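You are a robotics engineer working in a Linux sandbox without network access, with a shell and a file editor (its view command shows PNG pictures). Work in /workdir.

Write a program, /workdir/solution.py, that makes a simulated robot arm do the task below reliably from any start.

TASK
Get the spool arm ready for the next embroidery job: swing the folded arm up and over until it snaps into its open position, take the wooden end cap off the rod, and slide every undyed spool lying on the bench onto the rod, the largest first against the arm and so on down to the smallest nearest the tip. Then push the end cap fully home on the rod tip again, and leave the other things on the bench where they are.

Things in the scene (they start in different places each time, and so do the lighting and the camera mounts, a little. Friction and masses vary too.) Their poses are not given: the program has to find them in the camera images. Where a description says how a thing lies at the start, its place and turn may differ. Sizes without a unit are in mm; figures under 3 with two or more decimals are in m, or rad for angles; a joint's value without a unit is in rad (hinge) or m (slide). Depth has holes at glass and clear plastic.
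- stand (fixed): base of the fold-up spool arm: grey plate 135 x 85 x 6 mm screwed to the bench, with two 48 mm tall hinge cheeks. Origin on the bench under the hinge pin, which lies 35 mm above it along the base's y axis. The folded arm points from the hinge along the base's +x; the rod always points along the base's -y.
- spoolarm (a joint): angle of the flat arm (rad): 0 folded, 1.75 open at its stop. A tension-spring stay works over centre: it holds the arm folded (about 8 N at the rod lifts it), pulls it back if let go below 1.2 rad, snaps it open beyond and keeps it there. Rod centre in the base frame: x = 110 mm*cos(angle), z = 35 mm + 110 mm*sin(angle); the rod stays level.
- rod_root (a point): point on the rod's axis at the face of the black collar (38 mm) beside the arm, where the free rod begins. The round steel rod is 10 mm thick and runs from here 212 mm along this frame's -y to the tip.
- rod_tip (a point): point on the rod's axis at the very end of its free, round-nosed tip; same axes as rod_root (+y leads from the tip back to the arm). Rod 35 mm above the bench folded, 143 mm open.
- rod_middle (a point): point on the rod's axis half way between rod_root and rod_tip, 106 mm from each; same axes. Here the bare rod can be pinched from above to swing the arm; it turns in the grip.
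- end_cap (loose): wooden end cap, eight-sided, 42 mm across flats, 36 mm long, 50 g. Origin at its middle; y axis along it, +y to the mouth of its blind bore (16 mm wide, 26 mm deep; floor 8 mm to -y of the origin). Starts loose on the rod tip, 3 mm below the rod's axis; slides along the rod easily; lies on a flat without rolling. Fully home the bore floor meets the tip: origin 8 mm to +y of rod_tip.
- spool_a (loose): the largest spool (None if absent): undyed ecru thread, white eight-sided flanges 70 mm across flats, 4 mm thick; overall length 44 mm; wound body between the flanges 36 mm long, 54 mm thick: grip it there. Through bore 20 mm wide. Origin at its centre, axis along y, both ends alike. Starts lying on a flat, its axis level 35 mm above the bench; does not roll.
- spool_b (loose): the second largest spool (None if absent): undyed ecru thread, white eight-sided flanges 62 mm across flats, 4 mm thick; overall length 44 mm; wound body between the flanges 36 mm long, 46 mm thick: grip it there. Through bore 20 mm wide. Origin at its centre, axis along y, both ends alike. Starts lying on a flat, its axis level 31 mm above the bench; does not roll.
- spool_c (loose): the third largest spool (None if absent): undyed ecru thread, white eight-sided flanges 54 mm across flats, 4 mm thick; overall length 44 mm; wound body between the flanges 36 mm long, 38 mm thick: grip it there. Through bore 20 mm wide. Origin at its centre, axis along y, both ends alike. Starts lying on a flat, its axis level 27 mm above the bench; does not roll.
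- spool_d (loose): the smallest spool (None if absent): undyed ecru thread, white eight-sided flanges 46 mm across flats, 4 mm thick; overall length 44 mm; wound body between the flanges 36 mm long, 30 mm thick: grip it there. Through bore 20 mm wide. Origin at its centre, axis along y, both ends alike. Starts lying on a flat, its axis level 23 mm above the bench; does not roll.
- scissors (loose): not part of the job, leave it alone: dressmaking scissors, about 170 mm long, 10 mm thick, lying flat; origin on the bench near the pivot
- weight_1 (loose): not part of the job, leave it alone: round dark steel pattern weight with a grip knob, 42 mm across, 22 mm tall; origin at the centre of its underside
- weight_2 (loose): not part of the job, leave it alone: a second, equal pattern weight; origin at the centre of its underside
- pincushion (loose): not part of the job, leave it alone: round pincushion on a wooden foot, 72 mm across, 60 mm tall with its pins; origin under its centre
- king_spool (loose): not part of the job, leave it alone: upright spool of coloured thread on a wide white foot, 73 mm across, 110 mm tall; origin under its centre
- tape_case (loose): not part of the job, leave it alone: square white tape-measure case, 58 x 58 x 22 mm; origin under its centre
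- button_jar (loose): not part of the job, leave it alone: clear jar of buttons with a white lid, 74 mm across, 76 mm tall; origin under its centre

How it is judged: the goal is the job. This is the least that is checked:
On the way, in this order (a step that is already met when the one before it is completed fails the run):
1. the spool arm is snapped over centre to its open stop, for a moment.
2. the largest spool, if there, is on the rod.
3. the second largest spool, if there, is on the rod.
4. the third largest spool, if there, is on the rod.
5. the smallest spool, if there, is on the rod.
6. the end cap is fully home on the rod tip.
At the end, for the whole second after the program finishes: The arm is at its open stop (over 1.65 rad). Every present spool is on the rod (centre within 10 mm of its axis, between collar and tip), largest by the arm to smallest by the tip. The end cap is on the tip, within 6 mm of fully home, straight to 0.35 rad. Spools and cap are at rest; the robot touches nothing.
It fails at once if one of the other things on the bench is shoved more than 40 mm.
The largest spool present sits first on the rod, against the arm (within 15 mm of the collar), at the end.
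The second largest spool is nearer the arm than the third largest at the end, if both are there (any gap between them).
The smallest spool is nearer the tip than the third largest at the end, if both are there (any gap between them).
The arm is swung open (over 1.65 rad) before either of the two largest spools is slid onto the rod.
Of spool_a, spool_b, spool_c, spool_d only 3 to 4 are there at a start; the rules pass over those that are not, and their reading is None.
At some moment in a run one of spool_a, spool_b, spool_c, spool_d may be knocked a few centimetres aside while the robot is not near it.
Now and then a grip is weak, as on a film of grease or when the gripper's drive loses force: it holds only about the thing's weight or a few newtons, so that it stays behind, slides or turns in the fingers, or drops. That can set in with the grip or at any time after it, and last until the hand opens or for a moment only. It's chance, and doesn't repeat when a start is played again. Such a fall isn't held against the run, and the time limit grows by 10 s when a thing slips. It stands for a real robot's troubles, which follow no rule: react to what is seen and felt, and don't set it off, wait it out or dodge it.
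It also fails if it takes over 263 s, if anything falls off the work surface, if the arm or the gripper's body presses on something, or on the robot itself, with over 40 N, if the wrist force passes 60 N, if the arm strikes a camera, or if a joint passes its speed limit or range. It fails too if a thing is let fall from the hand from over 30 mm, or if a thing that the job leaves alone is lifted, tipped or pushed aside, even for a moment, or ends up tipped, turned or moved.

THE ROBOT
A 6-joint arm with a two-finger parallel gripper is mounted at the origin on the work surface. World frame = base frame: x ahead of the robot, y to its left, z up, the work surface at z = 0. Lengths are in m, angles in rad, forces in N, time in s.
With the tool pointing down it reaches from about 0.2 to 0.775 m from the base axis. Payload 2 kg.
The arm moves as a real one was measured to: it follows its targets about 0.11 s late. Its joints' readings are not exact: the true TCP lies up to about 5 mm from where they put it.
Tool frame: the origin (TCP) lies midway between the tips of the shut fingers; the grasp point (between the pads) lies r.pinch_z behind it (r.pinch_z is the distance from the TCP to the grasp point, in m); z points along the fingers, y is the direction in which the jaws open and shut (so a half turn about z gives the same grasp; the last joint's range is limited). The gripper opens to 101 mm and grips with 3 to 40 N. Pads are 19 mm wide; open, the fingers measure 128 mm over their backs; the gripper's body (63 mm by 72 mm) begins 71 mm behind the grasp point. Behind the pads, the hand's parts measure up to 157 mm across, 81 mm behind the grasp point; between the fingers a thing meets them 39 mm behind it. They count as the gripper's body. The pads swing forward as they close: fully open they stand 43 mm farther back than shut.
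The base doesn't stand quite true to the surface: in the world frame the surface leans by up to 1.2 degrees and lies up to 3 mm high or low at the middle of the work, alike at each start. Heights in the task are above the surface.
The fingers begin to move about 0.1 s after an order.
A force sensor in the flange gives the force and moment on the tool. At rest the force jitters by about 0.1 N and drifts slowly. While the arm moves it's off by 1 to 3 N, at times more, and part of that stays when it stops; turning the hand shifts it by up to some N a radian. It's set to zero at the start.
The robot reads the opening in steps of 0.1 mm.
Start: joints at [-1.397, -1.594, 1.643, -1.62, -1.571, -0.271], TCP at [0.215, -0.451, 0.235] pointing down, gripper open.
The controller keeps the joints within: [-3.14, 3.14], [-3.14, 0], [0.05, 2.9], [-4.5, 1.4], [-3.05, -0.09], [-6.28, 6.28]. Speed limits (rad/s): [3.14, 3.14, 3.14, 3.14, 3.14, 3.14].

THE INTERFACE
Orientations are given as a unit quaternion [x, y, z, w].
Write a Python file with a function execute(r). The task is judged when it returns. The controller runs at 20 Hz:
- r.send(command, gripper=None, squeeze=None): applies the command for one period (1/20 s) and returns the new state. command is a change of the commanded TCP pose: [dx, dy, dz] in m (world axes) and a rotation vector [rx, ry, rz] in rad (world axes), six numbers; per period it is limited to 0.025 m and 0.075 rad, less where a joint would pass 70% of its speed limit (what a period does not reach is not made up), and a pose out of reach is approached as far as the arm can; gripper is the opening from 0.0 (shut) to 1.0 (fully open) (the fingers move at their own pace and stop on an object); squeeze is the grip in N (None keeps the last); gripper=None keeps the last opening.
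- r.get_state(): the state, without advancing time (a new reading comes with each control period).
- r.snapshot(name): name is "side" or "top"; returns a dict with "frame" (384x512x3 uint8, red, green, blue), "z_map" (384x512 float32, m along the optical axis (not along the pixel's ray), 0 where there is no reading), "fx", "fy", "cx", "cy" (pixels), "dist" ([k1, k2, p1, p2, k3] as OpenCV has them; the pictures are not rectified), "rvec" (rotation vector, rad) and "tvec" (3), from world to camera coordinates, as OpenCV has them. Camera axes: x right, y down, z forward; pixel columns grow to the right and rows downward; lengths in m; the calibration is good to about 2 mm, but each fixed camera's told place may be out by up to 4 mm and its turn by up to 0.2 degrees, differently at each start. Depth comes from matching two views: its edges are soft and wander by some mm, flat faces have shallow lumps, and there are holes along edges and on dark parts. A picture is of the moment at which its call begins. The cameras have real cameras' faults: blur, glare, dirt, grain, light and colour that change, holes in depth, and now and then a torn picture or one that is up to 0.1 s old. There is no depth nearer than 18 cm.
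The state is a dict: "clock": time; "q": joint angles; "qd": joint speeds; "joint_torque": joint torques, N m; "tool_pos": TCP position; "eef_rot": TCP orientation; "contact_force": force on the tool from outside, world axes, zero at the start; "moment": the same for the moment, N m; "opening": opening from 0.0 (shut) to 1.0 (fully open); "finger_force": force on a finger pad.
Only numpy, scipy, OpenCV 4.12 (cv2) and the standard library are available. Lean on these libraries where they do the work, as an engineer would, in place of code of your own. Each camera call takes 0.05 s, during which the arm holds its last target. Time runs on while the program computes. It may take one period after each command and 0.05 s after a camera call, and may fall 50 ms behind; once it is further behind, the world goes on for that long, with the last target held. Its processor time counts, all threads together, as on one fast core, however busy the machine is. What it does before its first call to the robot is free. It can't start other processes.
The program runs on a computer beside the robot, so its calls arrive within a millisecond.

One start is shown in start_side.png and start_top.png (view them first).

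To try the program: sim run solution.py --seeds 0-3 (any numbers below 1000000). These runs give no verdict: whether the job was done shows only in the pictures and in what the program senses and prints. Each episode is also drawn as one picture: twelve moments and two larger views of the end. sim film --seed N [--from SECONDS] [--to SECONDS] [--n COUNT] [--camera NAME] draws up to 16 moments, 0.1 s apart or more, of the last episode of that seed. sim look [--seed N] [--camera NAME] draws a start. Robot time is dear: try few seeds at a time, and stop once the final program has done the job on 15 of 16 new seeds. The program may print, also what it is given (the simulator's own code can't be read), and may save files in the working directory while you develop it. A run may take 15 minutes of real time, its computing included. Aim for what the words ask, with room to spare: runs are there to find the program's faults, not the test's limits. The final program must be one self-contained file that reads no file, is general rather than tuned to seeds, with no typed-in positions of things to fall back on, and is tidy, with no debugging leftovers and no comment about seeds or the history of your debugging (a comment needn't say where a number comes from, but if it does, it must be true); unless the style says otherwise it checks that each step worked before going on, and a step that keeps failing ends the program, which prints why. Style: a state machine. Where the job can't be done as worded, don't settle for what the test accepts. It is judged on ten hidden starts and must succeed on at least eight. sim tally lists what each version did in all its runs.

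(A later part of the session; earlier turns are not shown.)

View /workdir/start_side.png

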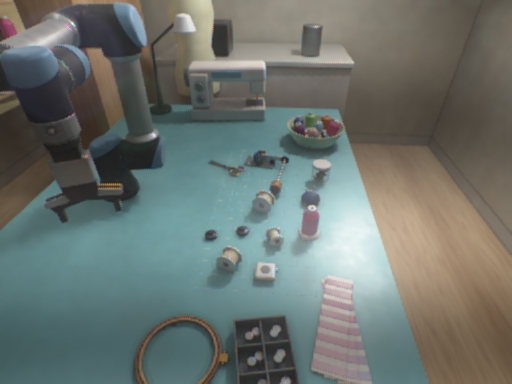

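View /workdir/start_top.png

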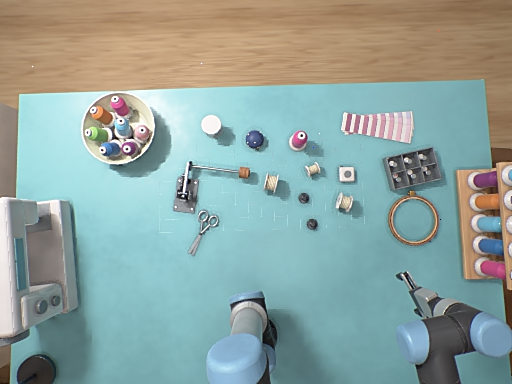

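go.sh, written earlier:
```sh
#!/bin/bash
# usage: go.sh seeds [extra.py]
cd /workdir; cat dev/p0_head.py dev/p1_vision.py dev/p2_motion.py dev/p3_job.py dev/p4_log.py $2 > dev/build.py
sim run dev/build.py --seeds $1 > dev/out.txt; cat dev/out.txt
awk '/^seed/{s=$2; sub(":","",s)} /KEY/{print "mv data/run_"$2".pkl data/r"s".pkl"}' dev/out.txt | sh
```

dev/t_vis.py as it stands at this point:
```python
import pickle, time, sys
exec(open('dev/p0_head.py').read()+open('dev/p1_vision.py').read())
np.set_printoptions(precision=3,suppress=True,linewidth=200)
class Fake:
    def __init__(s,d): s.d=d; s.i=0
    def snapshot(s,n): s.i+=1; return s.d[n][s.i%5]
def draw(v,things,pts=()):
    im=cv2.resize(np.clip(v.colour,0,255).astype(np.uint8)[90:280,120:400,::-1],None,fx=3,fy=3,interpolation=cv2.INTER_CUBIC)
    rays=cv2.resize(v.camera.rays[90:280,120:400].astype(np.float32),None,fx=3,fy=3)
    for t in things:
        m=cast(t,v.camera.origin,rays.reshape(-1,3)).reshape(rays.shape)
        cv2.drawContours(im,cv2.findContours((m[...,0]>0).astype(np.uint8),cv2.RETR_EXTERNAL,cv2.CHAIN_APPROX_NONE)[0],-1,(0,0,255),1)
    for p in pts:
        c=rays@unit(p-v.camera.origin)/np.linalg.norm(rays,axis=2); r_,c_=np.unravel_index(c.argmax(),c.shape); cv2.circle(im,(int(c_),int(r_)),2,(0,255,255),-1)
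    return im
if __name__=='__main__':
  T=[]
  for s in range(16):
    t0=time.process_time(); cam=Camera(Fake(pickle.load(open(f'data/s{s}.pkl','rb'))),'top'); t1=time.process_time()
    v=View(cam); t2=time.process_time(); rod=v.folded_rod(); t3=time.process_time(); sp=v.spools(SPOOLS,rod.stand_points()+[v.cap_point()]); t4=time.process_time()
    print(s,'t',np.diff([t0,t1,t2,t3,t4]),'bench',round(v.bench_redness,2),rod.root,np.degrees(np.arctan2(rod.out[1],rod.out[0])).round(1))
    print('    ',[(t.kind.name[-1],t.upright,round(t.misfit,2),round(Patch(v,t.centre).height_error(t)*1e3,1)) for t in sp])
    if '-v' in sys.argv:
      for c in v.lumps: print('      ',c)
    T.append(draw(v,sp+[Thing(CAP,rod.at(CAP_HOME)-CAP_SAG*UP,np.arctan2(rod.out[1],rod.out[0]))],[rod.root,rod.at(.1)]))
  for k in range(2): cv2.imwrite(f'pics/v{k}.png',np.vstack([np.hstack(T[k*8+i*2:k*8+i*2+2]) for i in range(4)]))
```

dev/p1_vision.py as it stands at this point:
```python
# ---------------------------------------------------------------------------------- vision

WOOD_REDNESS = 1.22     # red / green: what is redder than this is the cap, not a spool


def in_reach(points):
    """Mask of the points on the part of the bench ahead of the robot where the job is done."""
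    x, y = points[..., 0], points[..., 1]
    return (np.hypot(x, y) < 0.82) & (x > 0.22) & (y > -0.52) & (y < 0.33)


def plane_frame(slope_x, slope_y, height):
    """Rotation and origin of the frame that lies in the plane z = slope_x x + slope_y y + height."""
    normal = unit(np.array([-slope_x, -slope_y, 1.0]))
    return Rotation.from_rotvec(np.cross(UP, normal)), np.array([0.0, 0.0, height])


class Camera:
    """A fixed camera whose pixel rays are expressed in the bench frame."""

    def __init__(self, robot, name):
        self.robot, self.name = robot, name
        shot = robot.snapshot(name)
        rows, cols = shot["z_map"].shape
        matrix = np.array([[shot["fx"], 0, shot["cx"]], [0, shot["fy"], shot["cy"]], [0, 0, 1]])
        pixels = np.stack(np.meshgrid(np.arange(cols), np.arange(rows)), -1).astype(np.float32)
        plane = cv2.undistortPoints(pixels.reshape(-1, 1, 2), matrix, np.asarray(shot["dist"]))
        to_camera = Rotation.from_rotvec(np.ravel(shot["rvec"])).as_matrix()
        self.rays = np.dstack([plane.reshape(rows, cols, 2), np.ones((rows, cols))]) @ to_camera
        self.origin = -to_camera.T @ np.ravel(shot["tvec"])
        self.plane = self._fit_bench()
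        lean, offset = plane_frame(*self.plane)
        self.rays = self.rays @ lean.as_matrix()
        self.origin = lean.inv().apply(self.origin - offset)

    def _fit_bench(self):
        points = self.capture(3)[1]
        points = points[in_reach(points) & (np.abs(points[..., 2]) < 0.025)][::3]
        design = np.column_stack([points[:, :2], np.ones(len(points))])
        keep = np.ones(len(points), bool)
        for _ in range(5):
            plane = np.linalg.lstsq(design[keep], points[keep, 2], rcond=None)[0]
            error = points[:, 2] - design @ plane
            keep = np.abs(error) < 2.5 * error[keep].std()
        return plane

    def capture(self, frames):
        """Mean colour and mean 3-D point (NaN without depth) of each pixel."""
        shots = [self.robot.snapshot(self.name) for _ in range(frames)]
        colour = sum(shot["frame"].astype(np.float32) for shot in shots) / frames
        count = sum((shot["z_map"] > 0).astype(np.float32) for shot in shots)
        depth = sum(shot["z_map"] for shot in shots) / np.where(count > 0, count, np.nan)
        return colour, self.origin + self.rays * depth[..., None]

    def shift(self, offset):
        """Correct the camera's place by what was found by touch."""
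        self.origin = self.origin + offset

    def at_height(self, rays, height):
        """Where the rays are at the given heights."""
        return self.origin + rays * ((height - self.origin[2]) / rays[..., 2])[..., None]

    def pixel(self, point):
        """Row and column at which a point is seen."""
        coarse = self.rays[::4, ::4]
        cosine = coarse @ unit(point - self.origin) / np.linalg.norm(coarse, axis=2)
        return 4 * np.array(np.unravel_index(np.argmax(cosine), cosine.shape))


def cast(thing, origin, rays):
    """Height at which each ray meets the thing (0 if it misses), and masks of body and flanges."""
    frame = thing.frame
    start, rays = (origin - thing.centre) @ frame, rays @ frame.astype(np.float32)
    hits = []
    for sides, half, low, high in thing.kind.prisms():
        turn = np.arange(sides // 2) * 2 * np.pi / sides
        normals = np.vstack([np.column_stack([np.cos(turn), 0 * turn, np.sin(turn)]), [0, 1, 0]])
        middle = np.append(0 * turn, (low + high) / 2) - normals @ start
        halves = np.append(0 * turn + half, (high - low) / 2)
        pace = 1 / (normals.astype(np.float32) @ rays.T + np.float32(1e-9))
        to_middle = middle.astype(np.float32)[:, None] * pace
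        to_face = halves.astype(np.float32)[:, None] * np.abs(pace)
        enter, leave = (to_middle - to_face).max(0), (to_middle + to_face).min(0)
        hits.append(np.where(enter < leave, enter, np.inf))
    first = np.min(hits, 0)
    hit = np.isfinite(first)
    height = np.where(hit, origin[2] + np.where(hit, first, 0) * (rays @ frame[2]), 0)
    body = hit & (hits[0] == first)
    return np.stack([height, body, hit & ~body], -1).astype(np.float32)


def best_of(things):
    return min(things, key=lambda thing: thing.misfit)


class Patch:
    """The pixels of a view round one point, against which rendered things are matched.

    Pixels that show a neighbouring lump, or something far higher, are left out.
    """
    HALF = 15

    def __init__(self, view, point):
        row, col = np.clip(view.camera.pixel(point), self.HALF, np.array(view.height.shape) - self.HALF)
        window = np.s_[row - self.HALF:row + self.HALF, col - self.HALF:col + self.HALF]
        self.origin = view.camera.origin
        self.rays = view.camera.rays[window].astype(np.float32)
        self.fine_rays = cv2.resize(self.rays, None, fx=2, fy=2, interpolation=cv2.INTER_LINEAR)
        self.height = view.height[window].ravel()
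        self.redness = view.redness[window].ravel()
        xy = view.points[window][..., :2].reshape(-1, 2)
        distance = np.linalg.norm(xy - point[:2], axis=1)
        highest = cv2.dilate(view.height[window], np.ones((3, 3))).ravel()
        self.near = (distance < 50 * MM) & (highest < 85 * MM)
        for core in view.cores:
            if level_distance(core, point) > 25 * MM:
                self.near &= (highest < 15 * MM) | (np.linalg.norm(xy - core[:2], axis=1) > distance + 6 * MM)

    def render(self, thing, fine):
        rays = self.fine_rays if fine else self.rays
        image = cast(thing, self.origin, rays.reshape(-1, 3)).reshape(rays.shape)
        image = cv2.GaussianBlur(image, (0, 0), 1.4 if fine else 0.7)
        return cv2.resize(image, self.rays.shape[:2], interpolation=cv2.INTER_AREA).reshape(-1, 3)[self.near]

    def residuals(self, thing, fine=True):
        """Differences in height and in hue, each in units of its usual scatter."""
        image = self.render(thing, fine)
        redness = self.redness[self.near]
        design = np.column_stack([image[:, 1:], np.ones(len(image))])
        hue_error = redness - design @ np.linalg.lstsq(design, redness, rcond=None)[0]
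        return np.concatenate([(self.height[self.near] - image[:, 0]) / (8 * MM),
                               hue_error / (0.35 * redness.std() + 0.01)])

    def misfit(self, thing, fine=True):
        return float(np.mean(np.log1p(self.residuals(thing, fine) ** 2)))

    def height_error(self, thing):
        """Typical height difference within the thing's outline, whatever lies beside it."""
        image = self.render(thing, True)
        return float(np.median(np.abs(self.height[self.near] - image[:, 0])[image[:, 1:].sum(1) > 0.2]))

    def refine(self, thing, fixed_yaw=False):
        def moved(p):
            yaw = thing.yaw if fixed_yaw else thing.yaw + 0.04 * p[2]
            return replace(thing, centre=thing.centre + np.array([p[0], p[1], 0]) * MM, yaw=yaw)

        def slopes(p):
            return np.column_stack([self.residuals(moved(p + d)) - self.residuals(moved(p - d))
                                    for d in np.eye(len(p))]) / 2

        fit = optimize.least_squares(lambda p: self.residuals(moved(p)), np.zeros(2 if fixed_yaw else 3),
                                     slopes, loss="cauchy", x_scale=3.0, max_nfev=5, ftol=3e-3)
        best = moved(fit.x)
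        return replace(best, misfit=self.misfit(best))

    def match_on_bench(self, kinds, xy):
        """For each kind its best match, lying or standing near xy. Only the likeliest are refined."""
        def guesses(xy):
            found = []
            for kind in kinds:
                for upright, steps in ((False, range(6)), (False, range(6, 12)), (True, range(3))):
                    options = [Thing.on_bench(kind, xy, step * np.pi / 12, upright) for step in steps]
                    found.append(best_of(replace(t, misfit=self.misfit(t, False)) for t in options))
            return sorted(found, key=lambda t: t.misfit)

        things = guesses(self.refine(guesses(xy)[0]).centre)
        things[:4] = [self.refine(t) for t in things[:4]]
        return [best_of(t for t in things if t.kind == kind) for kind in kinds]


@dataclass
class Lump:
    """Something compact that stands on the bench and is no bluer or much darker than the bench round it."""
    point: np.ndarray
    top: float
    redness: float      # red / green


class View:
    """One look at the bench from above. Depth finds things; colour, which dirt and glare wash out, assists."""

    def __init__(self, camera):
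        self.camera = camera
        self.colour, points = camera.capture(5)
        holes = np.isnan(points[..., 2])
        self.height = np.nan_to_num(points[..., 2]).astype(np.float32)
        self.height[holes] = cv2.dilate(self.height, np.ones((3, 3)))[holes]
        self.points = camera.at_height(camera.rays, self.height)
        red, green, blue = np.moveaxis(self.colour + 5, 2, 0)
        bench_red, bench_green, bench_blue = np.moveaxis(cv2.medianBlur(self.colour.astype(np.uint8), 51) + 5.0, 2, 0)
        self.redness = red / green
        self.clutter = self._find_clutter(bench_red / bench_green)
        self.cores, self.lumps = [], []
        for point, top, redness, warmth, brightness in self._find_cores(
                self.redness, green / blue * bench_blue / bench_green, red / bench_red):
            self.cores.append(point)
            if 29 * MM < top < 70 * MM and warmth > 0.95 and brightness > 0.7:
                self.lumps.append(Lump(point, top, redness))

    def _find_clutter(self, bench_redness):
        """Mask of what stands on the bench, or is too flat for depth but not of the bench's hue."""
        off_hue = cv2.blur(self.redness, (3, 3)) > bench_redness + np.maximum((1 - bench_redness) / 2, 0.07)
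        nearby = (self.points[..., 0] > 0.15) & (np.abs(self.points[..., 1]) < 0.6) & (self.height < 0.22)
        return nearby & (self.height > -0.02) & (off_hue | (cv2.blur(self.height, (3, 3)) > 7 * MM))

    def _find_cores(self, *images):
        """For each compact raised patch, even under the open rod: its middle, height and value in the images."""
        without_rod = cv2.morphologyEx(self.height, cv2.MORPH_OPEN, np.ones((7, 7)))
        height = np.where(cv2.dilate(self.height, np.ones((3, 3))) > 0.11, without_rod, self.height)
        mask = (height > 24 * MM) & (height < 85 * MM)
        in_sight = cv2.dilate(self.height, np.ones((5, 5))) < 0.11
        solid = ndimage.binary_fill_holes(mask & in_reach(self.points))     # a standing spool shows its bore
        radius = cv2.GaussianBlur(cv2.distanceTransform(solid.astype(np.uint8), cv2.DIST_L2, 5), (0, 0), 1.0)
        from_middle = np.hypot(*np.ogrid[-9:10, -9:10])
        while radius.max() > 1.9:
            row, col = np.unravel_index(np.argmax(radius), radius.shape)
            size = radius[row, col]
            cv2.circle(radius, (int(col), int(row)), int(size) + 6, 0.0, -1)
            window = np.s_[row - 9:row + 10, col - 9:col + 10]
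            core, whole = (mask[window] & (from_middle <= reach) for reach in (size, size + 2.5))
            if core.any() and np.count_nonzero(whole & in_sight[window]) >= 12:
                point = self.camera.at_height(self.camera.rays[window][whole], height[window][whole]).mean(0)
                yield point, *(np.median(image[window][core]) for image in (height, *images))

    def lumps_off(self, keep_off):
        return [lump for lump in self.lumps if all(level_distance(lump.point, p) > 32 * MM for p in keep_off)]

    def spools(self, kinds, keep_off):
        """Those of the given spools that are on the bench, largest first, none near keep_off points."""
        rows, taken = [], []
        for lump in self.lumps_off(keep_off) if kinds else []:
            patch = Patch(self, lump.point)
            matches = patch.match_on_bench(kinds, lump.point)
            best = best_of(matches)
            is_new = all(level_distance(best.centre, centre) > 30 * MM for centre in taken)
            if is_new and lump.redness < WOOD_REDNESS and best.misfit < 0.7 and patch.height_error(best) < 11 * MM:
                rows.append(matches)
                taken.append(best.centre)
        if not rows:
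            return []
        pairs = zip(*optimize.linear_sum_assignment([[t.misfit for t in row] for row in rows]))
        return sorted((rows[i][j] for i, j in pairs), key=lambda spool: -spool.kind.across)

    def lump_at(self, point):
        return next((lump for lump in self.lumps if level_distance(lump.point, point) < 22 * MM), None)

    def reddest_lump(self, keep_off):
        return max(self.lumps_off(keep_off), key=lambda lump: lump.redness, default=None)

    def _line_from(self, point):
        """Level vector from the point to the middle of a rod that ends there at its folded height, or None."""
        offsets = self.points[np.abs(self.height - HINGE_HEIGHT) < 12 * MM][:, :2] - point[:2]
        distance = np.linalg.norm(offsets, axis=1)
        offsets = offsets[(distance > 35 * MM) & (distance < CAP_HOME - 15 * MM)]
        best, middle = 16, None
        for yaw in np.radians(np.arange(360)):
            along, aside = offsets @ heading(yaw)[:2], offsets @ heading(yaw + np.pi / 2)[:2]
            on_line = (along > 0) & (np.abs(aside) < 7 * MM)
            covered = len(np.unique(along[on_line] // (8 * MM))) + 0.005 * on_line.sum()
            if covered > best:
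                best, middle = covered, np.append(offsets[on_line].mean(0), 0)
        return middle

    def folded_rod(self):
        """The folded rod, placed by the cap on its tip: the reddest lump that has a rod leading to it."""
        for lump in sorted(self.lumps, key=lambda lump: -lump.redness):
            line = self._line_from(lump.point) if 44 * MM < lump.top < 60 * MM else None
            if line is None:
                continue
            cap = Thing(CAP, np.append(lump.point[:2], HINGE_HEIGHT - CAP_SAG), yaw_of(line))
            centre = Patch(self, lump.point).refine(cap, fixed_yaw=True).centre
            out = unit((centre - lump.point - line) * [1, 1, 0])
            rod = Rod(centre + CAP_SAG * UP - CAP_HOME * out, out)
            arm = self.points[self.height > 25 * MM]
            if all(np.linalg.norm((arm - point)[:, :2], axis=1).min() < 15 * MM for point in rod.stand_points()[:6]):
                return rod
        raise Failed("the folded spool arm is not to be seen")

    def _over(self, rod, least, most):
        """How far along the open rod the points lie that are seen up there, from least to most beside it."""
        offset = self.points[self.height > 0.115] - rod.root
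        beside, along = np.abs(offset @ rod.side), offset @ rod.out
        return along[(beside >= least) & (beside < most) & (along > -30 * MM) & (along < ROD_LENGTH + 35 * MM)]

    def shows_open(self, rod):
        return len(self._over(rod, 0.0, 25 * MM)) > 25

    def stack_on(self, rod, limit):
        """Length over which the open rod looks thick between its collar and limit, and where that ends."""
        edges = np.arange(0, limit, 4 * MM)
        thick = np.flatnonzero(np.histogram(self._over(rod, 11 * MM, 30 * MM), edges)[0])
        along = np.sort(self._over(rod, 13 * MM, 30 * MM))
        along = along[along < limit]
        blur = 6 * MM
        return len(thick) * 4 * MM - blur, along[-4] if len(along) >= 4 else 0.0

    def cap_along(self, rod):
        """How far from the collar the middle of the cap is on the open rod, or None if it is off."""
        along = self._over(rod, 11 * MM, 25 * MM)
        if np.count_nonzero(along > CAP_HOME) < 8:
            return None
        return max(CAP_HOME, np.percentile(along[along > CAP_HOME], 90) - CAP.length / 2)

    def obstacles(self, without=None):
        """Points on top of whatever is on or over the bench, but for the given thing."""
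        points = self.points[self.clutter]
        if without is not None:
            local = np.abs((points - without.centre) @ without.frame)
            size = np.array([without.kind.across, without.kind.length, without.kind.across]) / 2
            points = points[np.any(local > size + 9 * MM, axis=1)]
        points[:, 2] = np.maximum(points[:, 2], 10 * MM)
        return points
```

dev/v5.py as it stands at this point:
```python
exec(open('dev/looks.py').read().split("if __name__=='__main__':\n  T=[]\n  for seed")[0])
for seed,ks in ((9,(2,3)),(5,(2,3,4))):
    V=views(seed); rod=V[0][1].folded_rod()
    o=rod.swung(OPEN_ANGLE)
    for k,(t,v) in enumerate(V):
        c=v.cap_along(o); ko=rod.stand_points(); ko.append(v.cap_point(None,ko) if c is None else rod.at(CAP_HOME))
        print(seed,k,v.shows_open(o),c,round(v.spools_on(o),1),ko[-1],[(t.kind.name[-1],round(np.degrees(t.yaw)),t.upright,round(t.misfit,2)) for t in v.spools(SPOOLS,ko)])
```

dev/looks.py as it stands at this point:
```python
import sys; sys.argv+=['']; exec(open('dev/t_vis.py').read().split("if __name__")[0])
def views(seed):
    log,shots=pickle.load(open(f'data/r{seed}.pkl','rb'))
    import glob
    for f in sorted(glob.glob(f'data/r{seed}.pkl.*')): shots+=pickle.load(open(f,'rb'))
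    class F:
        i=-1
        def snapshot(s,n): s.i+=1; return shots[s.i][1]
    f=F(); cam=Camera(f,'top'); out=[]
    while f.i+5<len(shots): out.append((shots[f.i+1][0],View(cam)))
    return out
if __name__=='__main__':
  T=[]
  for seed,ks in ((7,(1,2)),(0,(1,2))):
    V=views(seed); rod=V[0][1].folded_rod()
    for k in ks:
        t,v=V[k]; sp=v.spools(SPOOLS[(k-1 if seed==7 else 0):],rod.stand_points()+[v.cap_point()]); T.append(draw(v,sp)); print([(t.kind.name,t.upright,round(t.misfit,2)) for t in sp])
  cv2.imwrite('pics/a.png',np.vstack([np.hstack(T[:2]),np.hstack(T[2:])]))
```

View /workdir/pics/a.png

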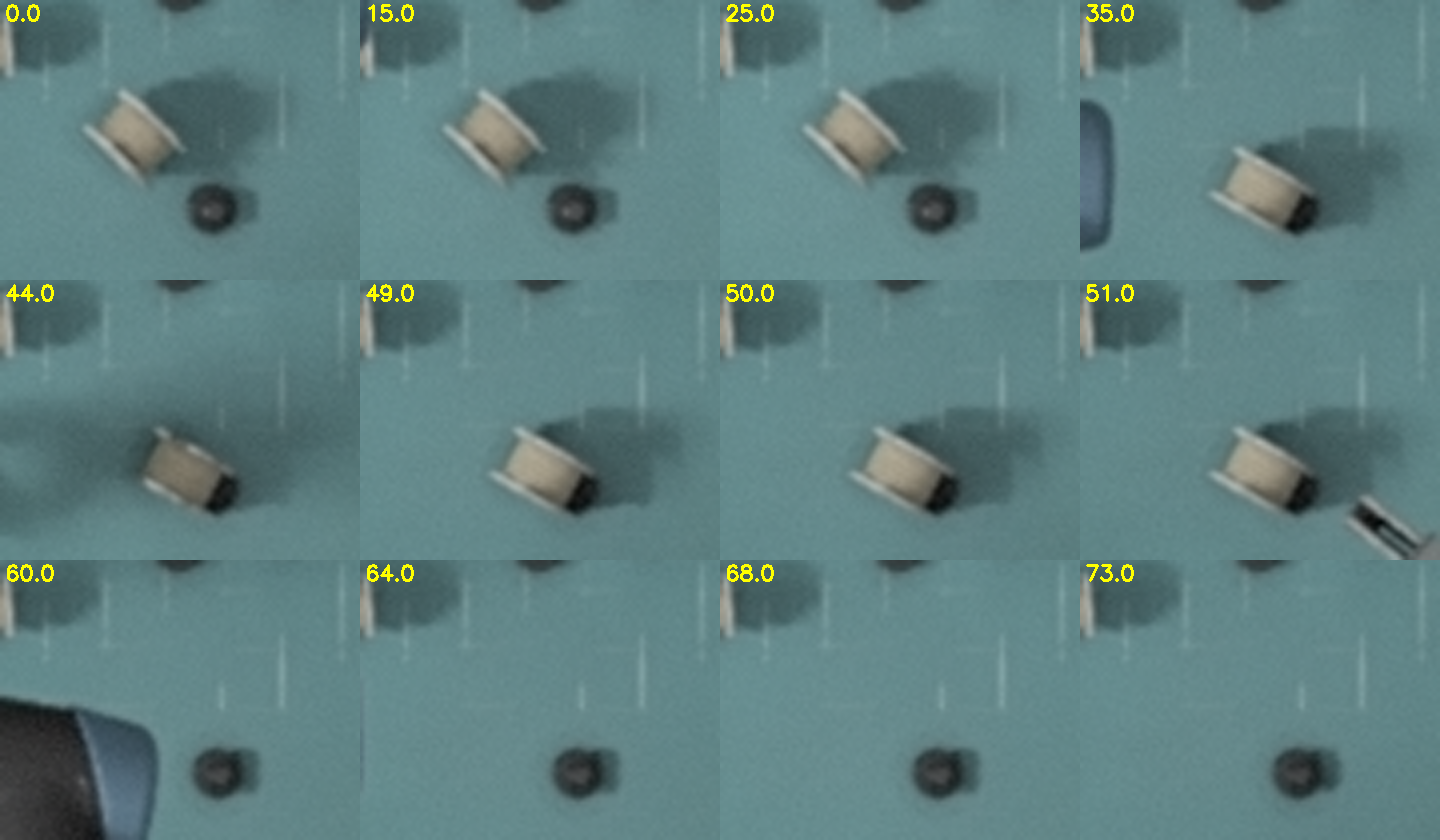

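```bash
cd /workdir; export OMP_NUM_THREADS=1 OPENBLAS_NUM_THREADS=1; python3 - <<'E'
exec(open('dev/ed.py').read())
s=open('dev/p1_vision.py').read()
s=between(s,"    def _over(","    def obstacles(",'''    def widths_along(self, rod):
        """Distances from the collar, and how wide what is seen at the open rod's height is at each."""
        offset = self.points[self.height > 0.115] - rod.root
        offset = offset[np.abs(offset @ rod.side) < 45 * MM]
        stations = np.arange(2 * MM, ROD_LENGTH + 30 * MM, STATION)
        slices = (offset[np.abs(offset @ rod.out - station) < 2.5 * MM] @ rod.side for station in stations)
        return stations, np.array([np.ptp(across) if len(across) else 0.0 for across in slices])

    def shows_open(self, rod):
        offset = self.points[self.height > 0.1] - rod.root
        along = offset @ rod.out
        return np.count_nonzero((np.abs(offset @ rod.side) < 25 * MM) & (along > -30 * MM) & (along < ROD_LENGTH)) > 25

    def thick_at(self, rod):
        """The distances from the collar at which the open rod carries something."""
        stations, widths = self.widths_along(rod)
        return stations[widths > 18 * MM]

''')
s=sub(s,"WOOD_REDNESS = 1.22","STATION = 4 * MM        # the open rod is examined at steps of this length\nWOOD_REDNESS = 1.22")
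open('dev/p1_vision.py','w').write(s)
E
cat > dev/v9.py <<'E'
exec(open('dev/looks.py').read().split("if __name__=='__main__':\n  T=[]\n  for seed")[0])
for seed in (112,113,3,18,39,45,12,13,2,9):
    V=views(seed); o=V[0][1].folded_rod().swung(OPEN_ANGLE)
    for k,(t,v) in enumerate(V):
        if v.shows_open(o) and (k<4 or k>=len(V)-2):
            st,w=v.widths_along(o); print('%3d %2d'%(seed,k),''.join('%x'%min(15,int(x/.003)) if x>0 else '.' for x in w),len(v.thick_at(o))*4)
E
python3 dev/v9.py
```

```text
112  1 71101001113110.022.1330002201.11122332232321223121.......... 4
112  2 511100221010120..11.01.0222.011112.31.011..1.11.0........... 0
112  3 fffffeffffff7531100122..1...1300321231220.1.1110..1......... 52
112  5 ffffffffffffeddbdeedfffc9989a9add9511120022.011.11121....... 136
112  6 fffefffeffffecbbbbbdfcdb97bbbaadd74421110...26abceddeddb3... 180
113  1 9632223221131432332222211211110...1211.12110...233211....... 8
113  2 fffffffffffff52222..11001...110.12222..31111...12212........ 52
113  3 ffffffffffffffbcaaaadec992..011.1.220....00....0001......... 100
113  7 fffffffffffffeecdbaabfeca9669989b633212..000.13331.......... 136
113  8 fffffffffffffbcabbbbbdfec968686bb8411.213321234ddcbcbcdcba5. 180
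  3  2 410032211111.........1131111.2332231221.22001011..1......... 0
  3  3 fffffffffffe2422......1222212122211.211200..00011123........ 48
  3  6 ffffffffffffffedeeffffffebcccafffeb66779769a71133221........ 180
  3  7 ffffffffffffffecffffffffebacddffef98777888993bcbccccccd95... 220
 18  2 5311000.00.0....112.01323223.00233221221...2111200.......... 0
 18  3 55421210.0221233..123320.12200001.112211...23321233......... 0
 18  7 ffffffefffffffffffffffffbbcdeeefedb8788aaaba841.23.......... 180
 18  8 fffffffffffffcccdfffffffdbbcddfffcc8789aaab978baaa99accb71.. 228
 39  2 721220.1110011132.0...2333222.02311321..3333...0111......... 4
 39  3 ffffffffffffaa3211...1.111123111.22101..233111.24212........ 56
 39  7 ffffffffffffebbaaccbffdb9a889aafe74211..11....2232332....... 136
 39  8 fffffffffffffb99bbacfefb9999abacc8801111111118bacbcdcefb9... 188
 45  2 12112100.13112.22001..0231.2111.233442231111.2222202........ 0
 45  3 ffffffffffffe1123110123333.1.2333.0000.1331331...00......... 52
 45  7 ffffeffffffffdccefffffffc9999a9db5323220.0000.122211........ 132
 45  8 fffeeffffffffeefffefffedb9a9969dc5433110121218ddeecddaaa61.. 180
 12  2 51111110133....00122.221.2.0..1110001232213311311........... 0
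 12  3 ffffffffffffb12.0132.11123.1002..11021..111111..00.......... 52
 12  6 ffffffffffffffecfffffffcbb999cddc61103.12.121102122......... 136
 12  7 ffffefffffffffeddfdffffd9a999ceda50.01..11107ddefeecccda.... 180
 13  2 5112221011.0122100330.00..233121113221112233321220.......... 0
 13  3 ffffffffffff02332..12131.3322221..23322..01221..10.......... 48
 13  7 fffffdffffffdddbcdfffffeccccccefffb977789dd95522211......... 176
 13  8 ffffffffffffffedcdfffffcccbbccfffc9a89999ccc7bbbbccdddda5... 224
  2  2 6421112222.111101121..1131102222222010011.00..11.023........ 4
  2  3 864111101111.0.0111121..20212100.1312102320211112223........ 8
  2  8 fffffffffffffffccefffffebba9abafffd9688899cde821011......... 184
  2  9 fffffffffffffeddeffffffdbab99bdfffda67799adebddbdbecfeeed8.. 232
  9  2 312222333100333...0111101023211112..1111232102211.11........ 0
  9  3 42110111212232..11011121.1233233232.1222221112121221........ 0
  9 11 ffffffffffffffffeffffffdabbbbcfffc97a97888974011..2......... 176
  9 12 ffffeefeffffeefffffffffebbbbbbdffca899aa9dd8232..22......... 176
```

```bash
cd /workdir && cat dev/p3_job.py
```

```bash
cd /workdir && cat dev/p0_head.py dev/p1_vision.py
```

```bash
cd /workdir && cat dev/p2_motion.py dev/make.py dev/go.sh dev/looks.py dev/v9.py; ls data | head -80; sim tally | tail -30
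```

```text
# ---------------------------------------------------------------------------------- the job

class Job:
    """The state machine. Each state is a method that checks its work and returns the next state.

    survey -> feel_bench -> feel_folded_rod -> look, which sees what is left to do:
        open_arm -> feel_open_rod -> take_cap -> put_down -> look
        pick -> thread_spool -> look
        pick -> put_down -> look          (for a thing that cannot be taken properly where it is)
        push_stack -> look                (if the spools on the rod have been knocked off the collar)
        pick -> fit_cap -> press_cap -> look
    A state that fails leads through `recover` to `look`; one that keeps failing ends the job.
    """
    MAX_FAILURES = 5
    SQUEEZE, ROD_SQUEEZE = 15.0, 25.0       # N
    CREEP = 12 * MM                         # per second, wherever a hard contact may come
    STRADDLE = 42 * MM                      # the opening of the fingers round the open rod

    def __init__(self, robot):
        self.camera = Camera(robot, "top")
        self.arm = Arm(robot, self.camera.plane)
        self.lookout = self.arm.target      # the arm starts clear of the camera's view
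        self.view = None
        self.folded = self.rod = None       # the rod folded, and the rod open
        self.bench_felt = self.folded_felt = self.is_open = self.rod_felt = False
        self.kinds = []                     # the spools of this job, largest first
        self.threaded = []                  # those of them that are on the rod
        self.spools = []                    # the others, as they lay at the last look
        self.stack_end = 0.0                # how far from the collar the spools on the rod were seen to end
        self.stack_pushed = Counter()       # how often they were pushed back, by their number
        self.cap_along = CAP_HOME           # where the cap is on the rod; None while it is off
        self.cap_yaw = None                 # its axis on the bench, towards the mouth, as far as the hand knows
        self.cap_laid_at = None
        self.cap_home = False
        self.grasp = self.after_pick = None
        self.shifts = Counter()             # how often each kind was to be moved aside

    def run(self):
        state, failures = self.survey, Counter()
        while state is not None:
            try:
                state = state()
            except Failed as failure:
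                self.say(f"{state.__name__} failed: {failure}")
                step = state.__name__, len(self.threaded)
                failures[step] += 1
                if failures[step] >= self.MAX_FAILURES:
                    self.say(f"giving up, as {state.__name__} keeps failing")
                    return
                state = self.survey if self.folded is None else self.recover

    def say(self, text):
        print(f"{self.arm.state['clock']:6.1f} s  {text}")

    # -- planning

    def open_rod_points(self):
        """Points on the open rod, its collar and what it carries."""
        radii = [kind.across / 2 for kind in self.threaded] + [ROD_RADIUS] * 5
        rings = [(along, radii[int(along / SPOOL_LENGTH)]) for along in np.arange(0, ROD_LENGTH + MM, 4 * MM)]
        rings += [(along, 20 * MM) for along in (-20 * MM, -10 * MM, 0.0)]
        if self.is_open and self.cap_along is not None:
            rings += [(self.cap_along + along, 25 * MM) for along in (-CAP.length / 2, 0.0, CAP.length / 2)]
        spokes = [np.cos(turn) * self.rod.side + np.sin(turn) * UP for turn in np.arange(8) * np.pi / 4]
        return np.array([self.rod.at(along) + radius * spoke for along, radius in rings for spoke in spokes])

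    def obstacles(self, without=None):
        """What the last look showed. The open rod is too thin for depth: its model takes its place."""
        points = self.view.obstacles(without)
        if not self.is_open:
            return points
        to_root, sight = self.rod.root - self.camera.origin, points - self.camera.origin
        at_rod = sight * (to_root[2] / sight[:, 2:]) - to_root
        along = at_rod @ self.rod.out
        on_rod = (np.abs(at_rod @ self.rod.side) < 14 * MM) & (along > 0) & (along < ROD_LENGTH + 12 * MM)
        return np.vstack([points[~on_rod], self.open_rod_points()])

    def free_spots(self, without=None):
        """Places on the bench within easy reach, each with its distance from the nearest thing.

        Spools count as nearer than they are, since they may have been knocked since the last look.
        """
        grid = np.stack(np.meshgrid(np.arange(0.26, 0.68, 0.01), np.arange(-0.4, 0.3, 0.01), 0.0), -1).reshape(-1, 3)
        grid = grid[(np.linalg.norm(grid, axis=1) > 0.31) & (np.linalg.norm(grid, axis=1) < 0.68)]
        points = np.vstack([self.obstacles(without), self.open_rod_points()])
        room = cKDTree(points[:, :2]).query(grid[:, :2])[0]
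        for spool in self.spools:
            if spool is not without:
                room = np.minimum(room, level_distance(grid, spool.centre) - 65 * MM)
        return grid, room

    def spool_under_rod(self):
        """A spool that the open rod would keep the hand from, if there is one."""
        rod = self.open_rod_points()
        return next((spool for spool in self.spools if not best_grasp(threading_grasps(spool), rod, 10 * MM)), None)

    def roomy_place(self, choices, aside, opening):
        """The first of these distances along the folded rod at which the hand, that far aside, has room."""
        rod, points = self.folded, self.view.obstacles()
        offset = points - rod.root
        is_rod = np.abs(offset @ rod.side) < np.where(offset @ rod.out > CAP_HOME - 25 * MM, 28 * MM, 14 * MM)
        points = points[~is_rod & (offset @ rod.out > 10 * MM) & (points[:, 2] > 15 * MM)]

        def room(along):
            return hand_clearance(self.across_rod(rod.at(along) + aside * rod.side, 18 * MM), opening, points)

        best = max(choices, key=lambda along: min(room(along), 18 * MM))
        self.dbg = round(best * 1e3), round(min(99, room(best) * 1e3))
        if room(best) < 4 * MM:
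            raise Failed("there is no room for the hand at the folded rod")
        return best

    def locate_cap(self, keep_off):
        """The cap's place: where it was laid, on the rod, or else at the reddest lump on the bench."""
        laid = None if self.cap_laid_at is None else self.view.lump_at(self.cap_laid_at)
        self.cap_along = None
        if laid is None:
            self.cap_along = self.view.cap_along(self.rod) if self.is_open else CAP_HOME
            if self.cap_along is not None:
                return (self.rod if self.is_open else self.folded).at(self.cap_along)
        reddest = self.view.reddest_lump(keep_off)
        if reddest is None:
            raise Failed("the end cap is not to be seen")
        return (reddest if laid is None or reddest.redness > WOOD_REDNESS else laid).point

    def count_spools(self, keep_off):
        """Find the spools on the bench and check that all the others are on the rod.

        The rod may carry one more than was thought, which slipped from the fingers, or one fewer.
        """
        limit = ROD_LENGTH + 30 * MM if self.cap_along is None else CAP_HOME - 32 * MM
        length, self.stack_end = self.view.stack_on(self.rod, limit) if self.is_open else (0.0, 0.0)
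        known = len(self.threaded)
        for count in (known - 1, known, known + 1):
            if not 0 <= count <= len(self.kinds) or abs(length - min(count * SPOOL_LENGTH, limit)) > 24 * MM:
                continue
            self.spools = self.view.spools(self.kinds[count:], keep_off)
            if count + len(self.spools) == len(self.kinds):
                self.threaded = self.kinds[:count]
                return
        raise Failed("not all spools are to be seen")

    def find_cap(self, point):
        """The cap on the bench. Its outline hardly shows its axis, so the way it was laid counts too."""
        patch = Patch(self.view, point)
        cap = patch.match_on_bench([CAP], point)[0]
        if self.cap_yaw is not None:
            as_laid = patch.refine(Thing.on_bench(CAP, point, self.cap_yaw), fixed_yaw=True)
            self.say(f"DBG cap as laid {as_laid.misfit:.2f} {np.degrees(as_laid.yaw):.0f} free {cap.misfit:.2f} {np.degrees(cap.yaw):.0f} {cap.upright}")
            if as_laid.misfit < cap.misfit + 0.1:
                return as_laid
        return cap

    def plan_pick(self, thing, use=None):
        """Choose a grasp for the state `use`; failing that, one for moving the thing, or a neighbour, aside."""
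        self.grasp = use and best_grasp(threading_grasps(thing), self.obstacles(without=thing), 5 * MM)
        self.after_pick = use if self.grasp else self.put_down
        neighbours = [spool for spool in self.spools
                      if spool is not thing and level_distance(spool.centre, thing.centre) < 0.11]
        for other in [thing, *neighbours]:
            if self.grasp is None and self.shifts[other.kind] < self.MAX_FAILURES:
                self.grasp = best_grasp(shifting_grasps(other), self.obstacles(without=other), 3 * MM)
                self.shifts[other.kind] += 1
        if self.grasp is None:
            raise Failed(f"there is no room to take {thing.kind.name}")
        g = self.grasp
        self.say(f"DBG grasp {thing.kind.name} {np.round(np.degrees(g.pose.numbers[3:]))} w {g.width*1e3:.0f} o {g.opening*1e3:.0f} room {hand_clearance(g.pose, g.opening, self.obstacles(g.thing))*1e3:.0f} -> {self.after_pick.__name__}")
        return self.pick

    # -- movements that several states share

    def across_rod(self, point, depth):
        """The upright hand, jaws across the rod, with the given point depth behind the TCP."""
        return Pose(point - depth * UP, jaw_yaw(yaw_of(self.folded.side)))

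    def travel(self, goal, opening=None):
        """Go up, across and down to the goal, high enough to clear what is on the way.

        The fingers go to the given opening only once they are up.
        """
        arm, here = self.arm, self.arm.target
        load = self.grasp.load if arm.held_width else None
        points = self.obstacles(self.grasp.thing if arm.held_width else None)
        width = max(arm.opening, opening or 0.0)
        route = [Pose.of(numbers) for numbers in np.linspace(here.numbers, goal.numbers, 16)]
        height = max(min(here.pos[2], goal.pos[2]), 100 * MM)
        while height < 0.26 and any(hand_clearance(pose.at_height(height), width, points, load) < 22 * MM
                                    for pose in route):
            height += 20 * MM
        raised = here.at_height(max(height, here.pos[2]))
        if opening is not None and abs(opening - arm.opening) > MM:
            arm.move(raised)
            arm.set_fingers(opening)
        arm.move(raised, goal.at_height(max(height, goal.pos[2])), goal)
        if opening is not None and abs(opening - arm.opening) > MM:
            arm.set_fingers(opening, wait=True)

    def withdraw(self, distance):
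        self.arm.move(self.arm.target.moved(-distance * self.arm.target.approach))

    def enter(self, attitude, depth):
        """Bring the held thing before the rod's tip and feed it depth onto the rod. True if that worked.

        A rim that meets the round tip is led in by the sideways force. If the tip meets the flat
        face, the thing has most likely sunk in the fingers, so it is first tried higher up.
        """
        arm, out, gap = self.arm, self.rod.out, 8 * MM
        start = attitude.holding(self.rod.at(ROD_LENGTH + self.grasp.thing.kind.length / 2 + gap), self.grasp.offset)
        self.travel(start.moved(30 * MM * out))
        arm.move(start, speed=0.06)
        lifts = [5 * MM, 10 * MM, -5 * MM]
        for _ in range(8):
            contact = arm.probe(-out, gap + depth + (arm.target.pos - start.pos) @ out, self.CREEP, limit=6.0)
            if contact is None:
                return True
            sideways = square_to(contact.force, out)
            self.say(f"DBG enter contact at {((start.pos - contact.pos) @ out - gap)*1e3:.1f} f {contact.force @ out:.1f} {contact.force @ self.rod.side:.1f} {contact.force[2]:.1f}")
            if np.linalg.norm(sideways) > 0.45 * np.linalg.norm(contact.force):
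                arm.move(arm.target.moved(2 * MM * unit(sideways)))
            elif lifts:
                arm.move(arm.target.moved(3 * MM * out))
                arm.move(arm.target.at_height(start.pos[2] + lifts.pop(0)))
            else:
                break
        self.leave_rod()
        return False

    def leave_rod(self):
        """Draw the held thing back along the rod's line until it is well clear of the tip."""
        along = (self.arm.target.pos - self.rod.root) @ self.rod.out
        self.arm.move(self.arm.target.moved((ROD_LENGTH + 60 * MM - along) * self.rod.out), speed=0.05)

    def push_to_seat(self, seat, overrun):
        """Push the held thing along the rod until it stops; how far short of seat it is then."""
        arm, out = self.arm, self.rod.out

        def to_go():
            return (arm.target.pos + arm.target.rotation.apply(self.grasp.offset) - self.rod.at(seat)) @ out

        for _ in range(4):
            if to_go() > 13 * MM:
                contact = arm.probe(-out, to_go() - 12 * MM, 40 * MM, limit=8.0)
                if contact:
                    self.say(f"DBG slide contact {to_go()*1e3:.1f} {np.round(contact.force,1)}")
                    arm.move(arm.target.moved(1.5 * MM * unit(square_to(contact.force, out))))
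        contact = arm.probe(-out, min(to_go(), 13 * MM) + overrun, 10 * MM, limit=7.0, back_off=0.5 * MM)
        self.say(f"DBG seat {to_go()*1e3:.1f} {contact and np.round(contact.force,1)}")
        return to_go()

    def let_go_on_rod(self, sag):
        self.arm.probe(-UP, sag - MM, self.CREEP, limit=4.0, back_off=0.5 * MM)
        self.arm.set_fingers(self.grasp.width + 22 * MM, wait=True)
        self.withdraw(65 * MM)

    # -- states

    def survey(self):
        self.view = View(self.camera)
        folded = self.view.folded_rod()
        self.spools = self.view.spools(SPOOLS, [folded.at(CAP_HOME), *folded.stand_points()])
        self.kinds = [spool.kind for spool in self.spools]
        if len(self.kinds) < 3:
            raise Failed(f"only {len(self.kinds)} spools are to be seen")
        self.folded, self.rod = folded, folded.swung(OPEN_ANGLE)
        self.say("found " + ", ".join(kind.name for kind in self.kinds))
        return self.feel_bench

    def feel_bench(self):
        """Touch the bench at three free places round the spools, and lay the bench frame through them."""
        spots, room = self.free_spots()
        middle = np.mean([spool.centre for spool in self.spools], axis=0)
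        touched, height, margin = [], 0.0, 11 * MM
        for wish in ([-0.13, -0.1, 0], [0.13, -0.03, 0], [-0.06, 0.22, 0]):
            cost = np.linalg.norm(spots - middle - wish, axis=1) + 8 * np.maximum(50 * MM - room, 0)
            for point in touched:
                cost += np.linalg.norm(spots - point, axis=1) < 0.15
            if len(touched) == 2:
                cost += np.abs((spots - touched[0]) @ unit(np.cross(UP, touched[1] - touched[0]))) < 0.12
            self.travel(Pose(spots[np.argmin(cost)] + (height + margin) * UP, np.pi), opening=0.0)
            touched.append(self.arm.touch("the bench", -UP, 2 * margin + 5 * MM))
            height, margin = touched[-1][2], 6 * MM
        self.say(f"DBG bench {np.round(np.array(touched) * 1e3, 1).tolist()}")
        self.arm.set_bench(np.array(touched))
        self.bench_felt = True
        return self.feel_folded_rod

    def feel_folded_rod(self):
        """Touch the rod at both ends from the hinge's side, then the collar, and correct the camera by that."""
        arm, seen = self.arm, self.folded
        depth, to_axis = 11 * MM, FINGER_THICKNESS + ROD_RADIUS

        def beside(point, gap):
            return self.across_rod(point - (to_axis + gap) * seen.side, depth)

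        def axis_point():
            return (arm.touch("the rod", seen.side, 32 * MM) + to_axis * seen.side) * [1, 1, 0] + HINGE_HEIGHT * UP

        far = self.roomy_place(np.array([145, 130, 115, 100]) * MM, -to_axis - 14 * MM, 0.0)
        self.travel(beside(seen.at(far), 14 * MM).moved(20 * MM * UP), opening=0.0)
        if arm.probe(-UP, 20 * MM, 15 * MM):
            raise Failed("the fingers came down on the rod")
        far_point = axis_point()
        arm.move(beside(far_point - (far - 32 * MM) * seen.out, 7 * MM), speed=0.15)
        near_point = axis_point()
        out = unit(far_point - near_point)
        arm.move(beside(near_point - 8 * MM * out, 2 * MM))
        collar = arm.touch("the collar", -out, 30 * MM, 9 * MM)
        felt = Rod(near_point + ((collar - near_point) @ out - PAD_HALF_WIDTH) * out, out)
        shift = felt.at(CAP_HOME) - seen.at(CAP_HOME)
        self.say(f"DBG far {self.dbg} shift {np.round(shift*1e3,1)} yaw {np.degrees(yaw_of(out)-yaw_of(seen.out)):.1f}")
        self.camera.shift(shift)
        self.view.points += shift
        self.spools = [replace(spool, centre=spool.centre + shift) for spool in self.spools]
        self.folded, self.rod, self.folded_felt = felt, felt.swung(OPEN_ANGLE), True
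        arm.move(arm.target.moved(12 * MM * out))
        return self.open_arm if self.spool_under_rod() is None else self.look

    def look(self):
        """Look at the bench, check the work so far and decide what comes next."""
        self.travel(self.lookout, opening=50 * MM)
        self.view = View(self.camera)
        if not self.folded_felt:
            return self.feel_folded_rod if self.bench_felt else self.feel_bench
        self.is_open = self.view.shows_open(self.rod)
        keep_off = self.folded.stand_points()
        cap_point = self.locate_cap(keep_off)
        if self.is_open and self.cap_along is not None and not self.threaded:
            return self.take_cap if self.rod_felt else self.feel_open_rod
        self.count_spools([*keep_off, cap_point])
        self.say(f"DBG look open {self.is_open} cap {self.cap_along} {np.round(cap_point,3)} end {self.stack_end*1e3:.0f} " + str([(t.kind.name[-1], np.round(t.centre[:2]*1e3).tolist(), round(np.degrees(t.yaw)), t.upright, round(t.misfit,2)) for t in self.spools]))
        if not self.is_open:
            if self.threaded:
                raise Failed("the arm is no longer open")
            blocked = self.spool_under_rod()
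            return self.open_arm if blocked is None else self.plan_pick(blocked)
        if not self.rod_felt:
            return self.feel_open_rod
        count = len(self.threaded)
        is_loose = count > 0 and self.stack_end > count * SPOOL_LENGTH + 11 * MM and not self.stack_pushed[count]
        if self.cap_along is not None and (self.spools or is_loose):
            return self.take_cap
        if is_loose:
            return self.push_stack
        if self.spools:
            return self.plan_pick(self.spools[0], self.thread_spool)
        if self.cap_along is None:
            return self.plan_pick(self.find_cap(cap_point), self.fit_cap)
        if not self.cap_home:
            return self.press_cap
        self.say("done: the arm is open, the spools are on the rod and the cap is home")
        return None

    def open_arm(self):
        """Pinch the rod and lead it round its arc, yielding along the arm, until the spring has it."""
        arm, folded = self.arm, self.folded
        opening = 20 * MM
        along = self.roomy_place(ROD_LENGTH / 2 + np.array([0, -16, 16, -32, 32, -48, 48, -64]) * MM, 0.0, opening)
        self.say(f"DBG pinch at {self.dbg}")
        start = self.across_rod(folded.at(along), 19 * MM)
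        self.travel(start.moved(32 * MM * UP), opening)
        arm.move(start, speed=0.08)
        arm.wait(0.1)
        rest = arm.rest_force()
        arm.set_fingers(0.0, self.ROD_SQUEEZE, wait=True)
        arm.hold(2 * ROD_RADIUS)
        give = 0.0
        for share in np.linspace(0, 1, 100):
            angle = (OPEN_ANGLE - 0.08) * share * share * (3 - 2 * share)
            radial = np.cos(angle) * folded.side + np.sin(angle) * UP
            if np.linalg.norm(arm.force - rest) > 35:
                raise Failed("the arm does not swing freely")
            give += np.clip(0.01 * MM * (arm.force - rest) @ radial, -0.3 * MM, 0.3 * MM)
            arm.step(start.moved(folded.swung(angle).root - folded.root + give * radial))
        self.say(f"DBG give {give*1e3:.1f}")
        arm.set_fingers(self.STRADDLE, wait=True)
        self.is_open = True
        return self.feel_open_rod

    def feel_open_rod(self):
        """Touch the open rod near its tip from the side, which presses it to its stop, and from above."""
        arm, rod, along = self.arm, self.rod, 155 * MM
        beside = self.across_rod(rod.at(along) - 10 * MM * rod.side, pad_setback(self.STRADDLE) + 11 * MM)
        if np.linalg.norm(square_to(beside.pos - arm.target.pos, rod.out)) > 30 * MM:
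            self.travel(beside.moved(35 * MM * UP), self.STRADDLE)
        arm.move(beside, speed=0.12)
        aside = (arm.touch("the rod", -rod.side, 14 * MM) - rod.root) @ rod.side + self.STRADDLE / 2 - ROD_RADIUS
        if abs(aside) > 6 * MM:
            raise Failed("the arm is not at its open stop")
        point = rod.at(along) + aside * rod.side
        arm.move(self.across_rod(point + 6 * MM * rod.side, -ROD_RADIUS - 5 * MM))
        arm.set_fingers(0.0, wait=True)
        above = (arm.touch("the top of the rod", -UP, 12 * MM) - point)[2] - ROD_RADIUS
        self.say(f"DBG open rod aside {aside*1e3:.1f} above {above*1e3:.1f}")
        self.rod, self.rod_felt = Rod(rod.root + aside * rod.side + above * UP, rod.out), True
        self.withdraw(25 * MM)
        self.say("the arm is open")
        return self.look if self.cap_along is None else self.take_cap

    def take_cap(self):
        arm, rod = self.arm, self.rod
        cap = Thing(CAP, rod.at(self.cap_along) - CAP_SAG * UP, yaw_of(-rod.out))
        self.grasp = Grasp(cap, self.across_rod(cap.centre, grip_depth(CAP)), CAP.across, CAP.across + 24 * MM, 0.0)
        self.travel(self.grasp.pose.moved(45 * MM * UP), self.grasp.opening)
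        arm.move(self.grasp.pose, speed=0.08)
        arm.set_fingers(0.0, self.SQUEEZE, wait=True)
        arm.hold(CAP.across)
        self.say(f"DBG cap width {arm.opening*1e3:.1f}")
        arm.move(arm.target.moved(CAP_SAG * UP))
        if arm.probe(rod.out, 32 * MM, 30 * MM, limit=12.0):
            raise Failed("the cap sticks on the rod")
        self.leave_rod()
        self.cap_along, self.cap_home = None, False
        self.say("the cap is off")
        return self.put_down

    def pick(self):
        arm, grasp = self.arm, self.grasp
        approach = grasp.pose.approach
        self.travel(grasp.door, grasp.opening)
        arm.move(grasp.pose.moved(-grasp.lead * approach), speed=0.12)
        if arm.probe(approach, grasp.lead, 15 * MM):
            raise Failed(f"the hand met something on its way to {grasp.thing.kind.name}")
        arm.set_fingers(0.0, self.SQUEEZE, wait=True)
        if grasp.thing.kind == CAP:
            by_its_ends = grasp.width == CAP.across and abs(arm.opening - CAP.length) < 2 * MM
            self.cap_yaw = grasp.pose.yaw if by_its_ends else None
        arm.hold(grasp.width)
        self.say(f"DBG grip {arm.opening*1e3:.1f}")
        arm.move(arm.target.moved(6 * MM * UP), grasp.door.moved(6 * MM * UP), speed=0.12)
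        return self.after_pick

    def put_down(self):
        """Lay what is held on a free part of the bench; a thing that stood is tipped onto its side."""
        arm, grasp, thing = self.arm, self.grasp, self.grasp.thing
        attitude = replace(grasp.pose, pitch=-grasp.pose.pitch) if thing.upright else grasp.pose
        spots, room = self.free_spots(without=thing)
        obstacles = self.obstacles(without=thing)
        cost = np.linalg.norm(spots - arm.target.pos, axis=1) + 10 * np.maximum(90 * MM - room, 0)
        for spot in spots[np.argsort(cost)[:900:3]]:
            pose = attitude.holding(spot + thing.kind.across / 2 * UP, grasp.offset)
            if pose.reachable() and all(hand_clearance(pose.moved(rise * UP), grasp.opening, obstacles) > 20 * MM
                                        for rise in (0.0, 0.04, 0.08, 0.12)):
                break
        else:
            raise Failed(f"there is no free place for {thing.kind.name}")
        self.travel(pose.moved(26 * MM * UP))
        arm.wait(0.1)
        contact = arm.probe(-UP, 31 * MM, self.CREEP, back_off=0.5 * MM)
        self.say(f"DBG put down {np.round(pose.pos,3)} {contact and (contact.pos-pose.pos)[2]*1e3}")
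        arm.set_fingers(grasp.width + 24 * MM, wait=True)
        if thing.kind == CAP:
            self.cap_laid_at, self.cap_yaw = spot, pose.yaw + np.pi / 2 if thing.upright else thing.yaw
        self.withdraw(60 * MM)
        self.say(f"{thing.kind.name} is laid on the bench")
        return self.look

    def thread_spool(self):
        kind = self.grasp.thing.kind
        if not self.enter(self.across_rod(self.rod.root, 0.0), kind.length / 2):
            raise Failed(f"{kind.name} does not go onto the rod")
        short = self.push_to_seat((len(self.threaded) + 0.5) * kind.length, 16 * MM)
        if short > 12 * MM:
            raise Failed(f"{kind.name} sticks {short / MM:.0f} mm before its place")
        self.let_go_on_rod(SPOOL_SAG)
        self.threaded.append(kind)
        self.say(f"{kind.name} is on the rod")
        return self.look

    def push_stack(self):
        """Straddle the rod beyond the spools and push them back against the collar."""
        arm, rod, opening = self.arm, self.rod, 18 * MM
        seat = len(self.threaded) * SPOOL_LENGTH + PAD_HALF_WIDTH
        along = self.stack_end + 30 * MM
        start = self.across_rod(rod.at(along), pad_setback(opening) + 8 * MM)
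        self.travel(start.moved(45 * MM * UP), opening)
        arm.move(start, speed=0.05)
        contact = (arm.probe(-rod.out, along - seat - 15 * MM, 25 * MM, limit=8.0)
                   or arm.probe(-rod.out, 22 * MM, 10 * MM, limit=7.0))
        arm.move(arm.target.moved(12 * MM * rod.out))
        self.say(f"DBG push {contact and ((contact.pos - rod.root) @ rod.out - seat)*1e3}")
        if contact is None or (contact.pos - rod.root) @ rod.out > seat + 7 * MM:
            raise Failed("the spools do not come up against the collar")
        self.stack_pushed[len(self.threaded)] += 1
        self.say("the spools on the rod are back against the collar")
        return self.look

    def fit_cap(self):
        """Offer the cap to the rod with the end taken for its mouth and, if that is shut, with the other."""
        yaw = self.grasp.pose.yaw + yaw_of(-self.rod.out) - self.grasp.thing.yaw
        for flip in (0.0, np.pi):
            if self.enter(Pose(self.rod.root, (yaw + flip + np.pi / 2) % (2 * np.pi) - np.pi / 2), 14 * MM):
                break
        else:
            raise Failed("the cap does not go onto the rod")
        short = self.push_to_seat(CAP_HOME, 8 * MM)
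        if short > 7 * MM:
            raise Failed(f"the cap sticks {short / MM:.0f} mm before its place")
        self.let_go_on_rod(CAP_SAG)
        self.cap_along, self.cap_laid_at = CAP_HOME, None
        return self.press_cap

    def press_cap(self):
        """Push on the cap's end with the shut fingers: where they stop shows whether it is home."""
        arm, rod = self.arm, self.rod
        home = rod.at(CAP_HOME + CAP.length / 2 + PAD_HALF_WIDTH)
        self.travel(self.across_rod(home + 26 * MM * rod.out, 10 * MM), opening=0.0)
        contact = arm.probe(-rod.out, 33 * MM, 9 * MM, limit=8.0)
        arm.move(arm.target.moved(15 * MM * rod.out))
        if contact is None:
            raise Failed("the cap is not on the rod")
        short = (contact.pos - home) @ rod.out
        if short > 2 * MM:
            raise Failed(f"the cap stops {short / MM:.1f} mm short of home")
        self.cap_home = True
        self.say(f"the cap is home (felt {short / MM:+.1f} mm from where it should be)")
        return self.look

    def recover(self):
        """Get the hand empty and clear after a failure. What it still holds aloft is laid down, not dropped."""
        arm = self.arm
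        arm.wait(0.4)
        is_gripping = arm.is_closing and arm.opening > 3 * MM
        is_aloft = self.grasp is not None and arm.pos[2] > min(self.grasp.pose.pos[2] + 12 * MM, 0.1)
        if is_gripping and is_aloft and arm.opening > 3 * ROD_RADIUS:
            arm.held_width = arm.opening
            offset = arm.pos - self.rod.root
            in_line = np.linalg.norm(square_to(offset, self.rod.out)) < 40 * MM
            if in_line and offset @ self.rod.out < ROD_LENGTH + 55 * MM:
                self.leave_rod()
            return self.put_down
        if is_gripping:
            arm.set_fingers(arm.opening + 12 * MM, wait=True)
        if arm.pos[2] < 0.19:
            self.withdraw(0.13 if arm.target.pitch or arm.target.roll else 0.05)
        return self.look


def execute(r):
    Job(r).run()
```

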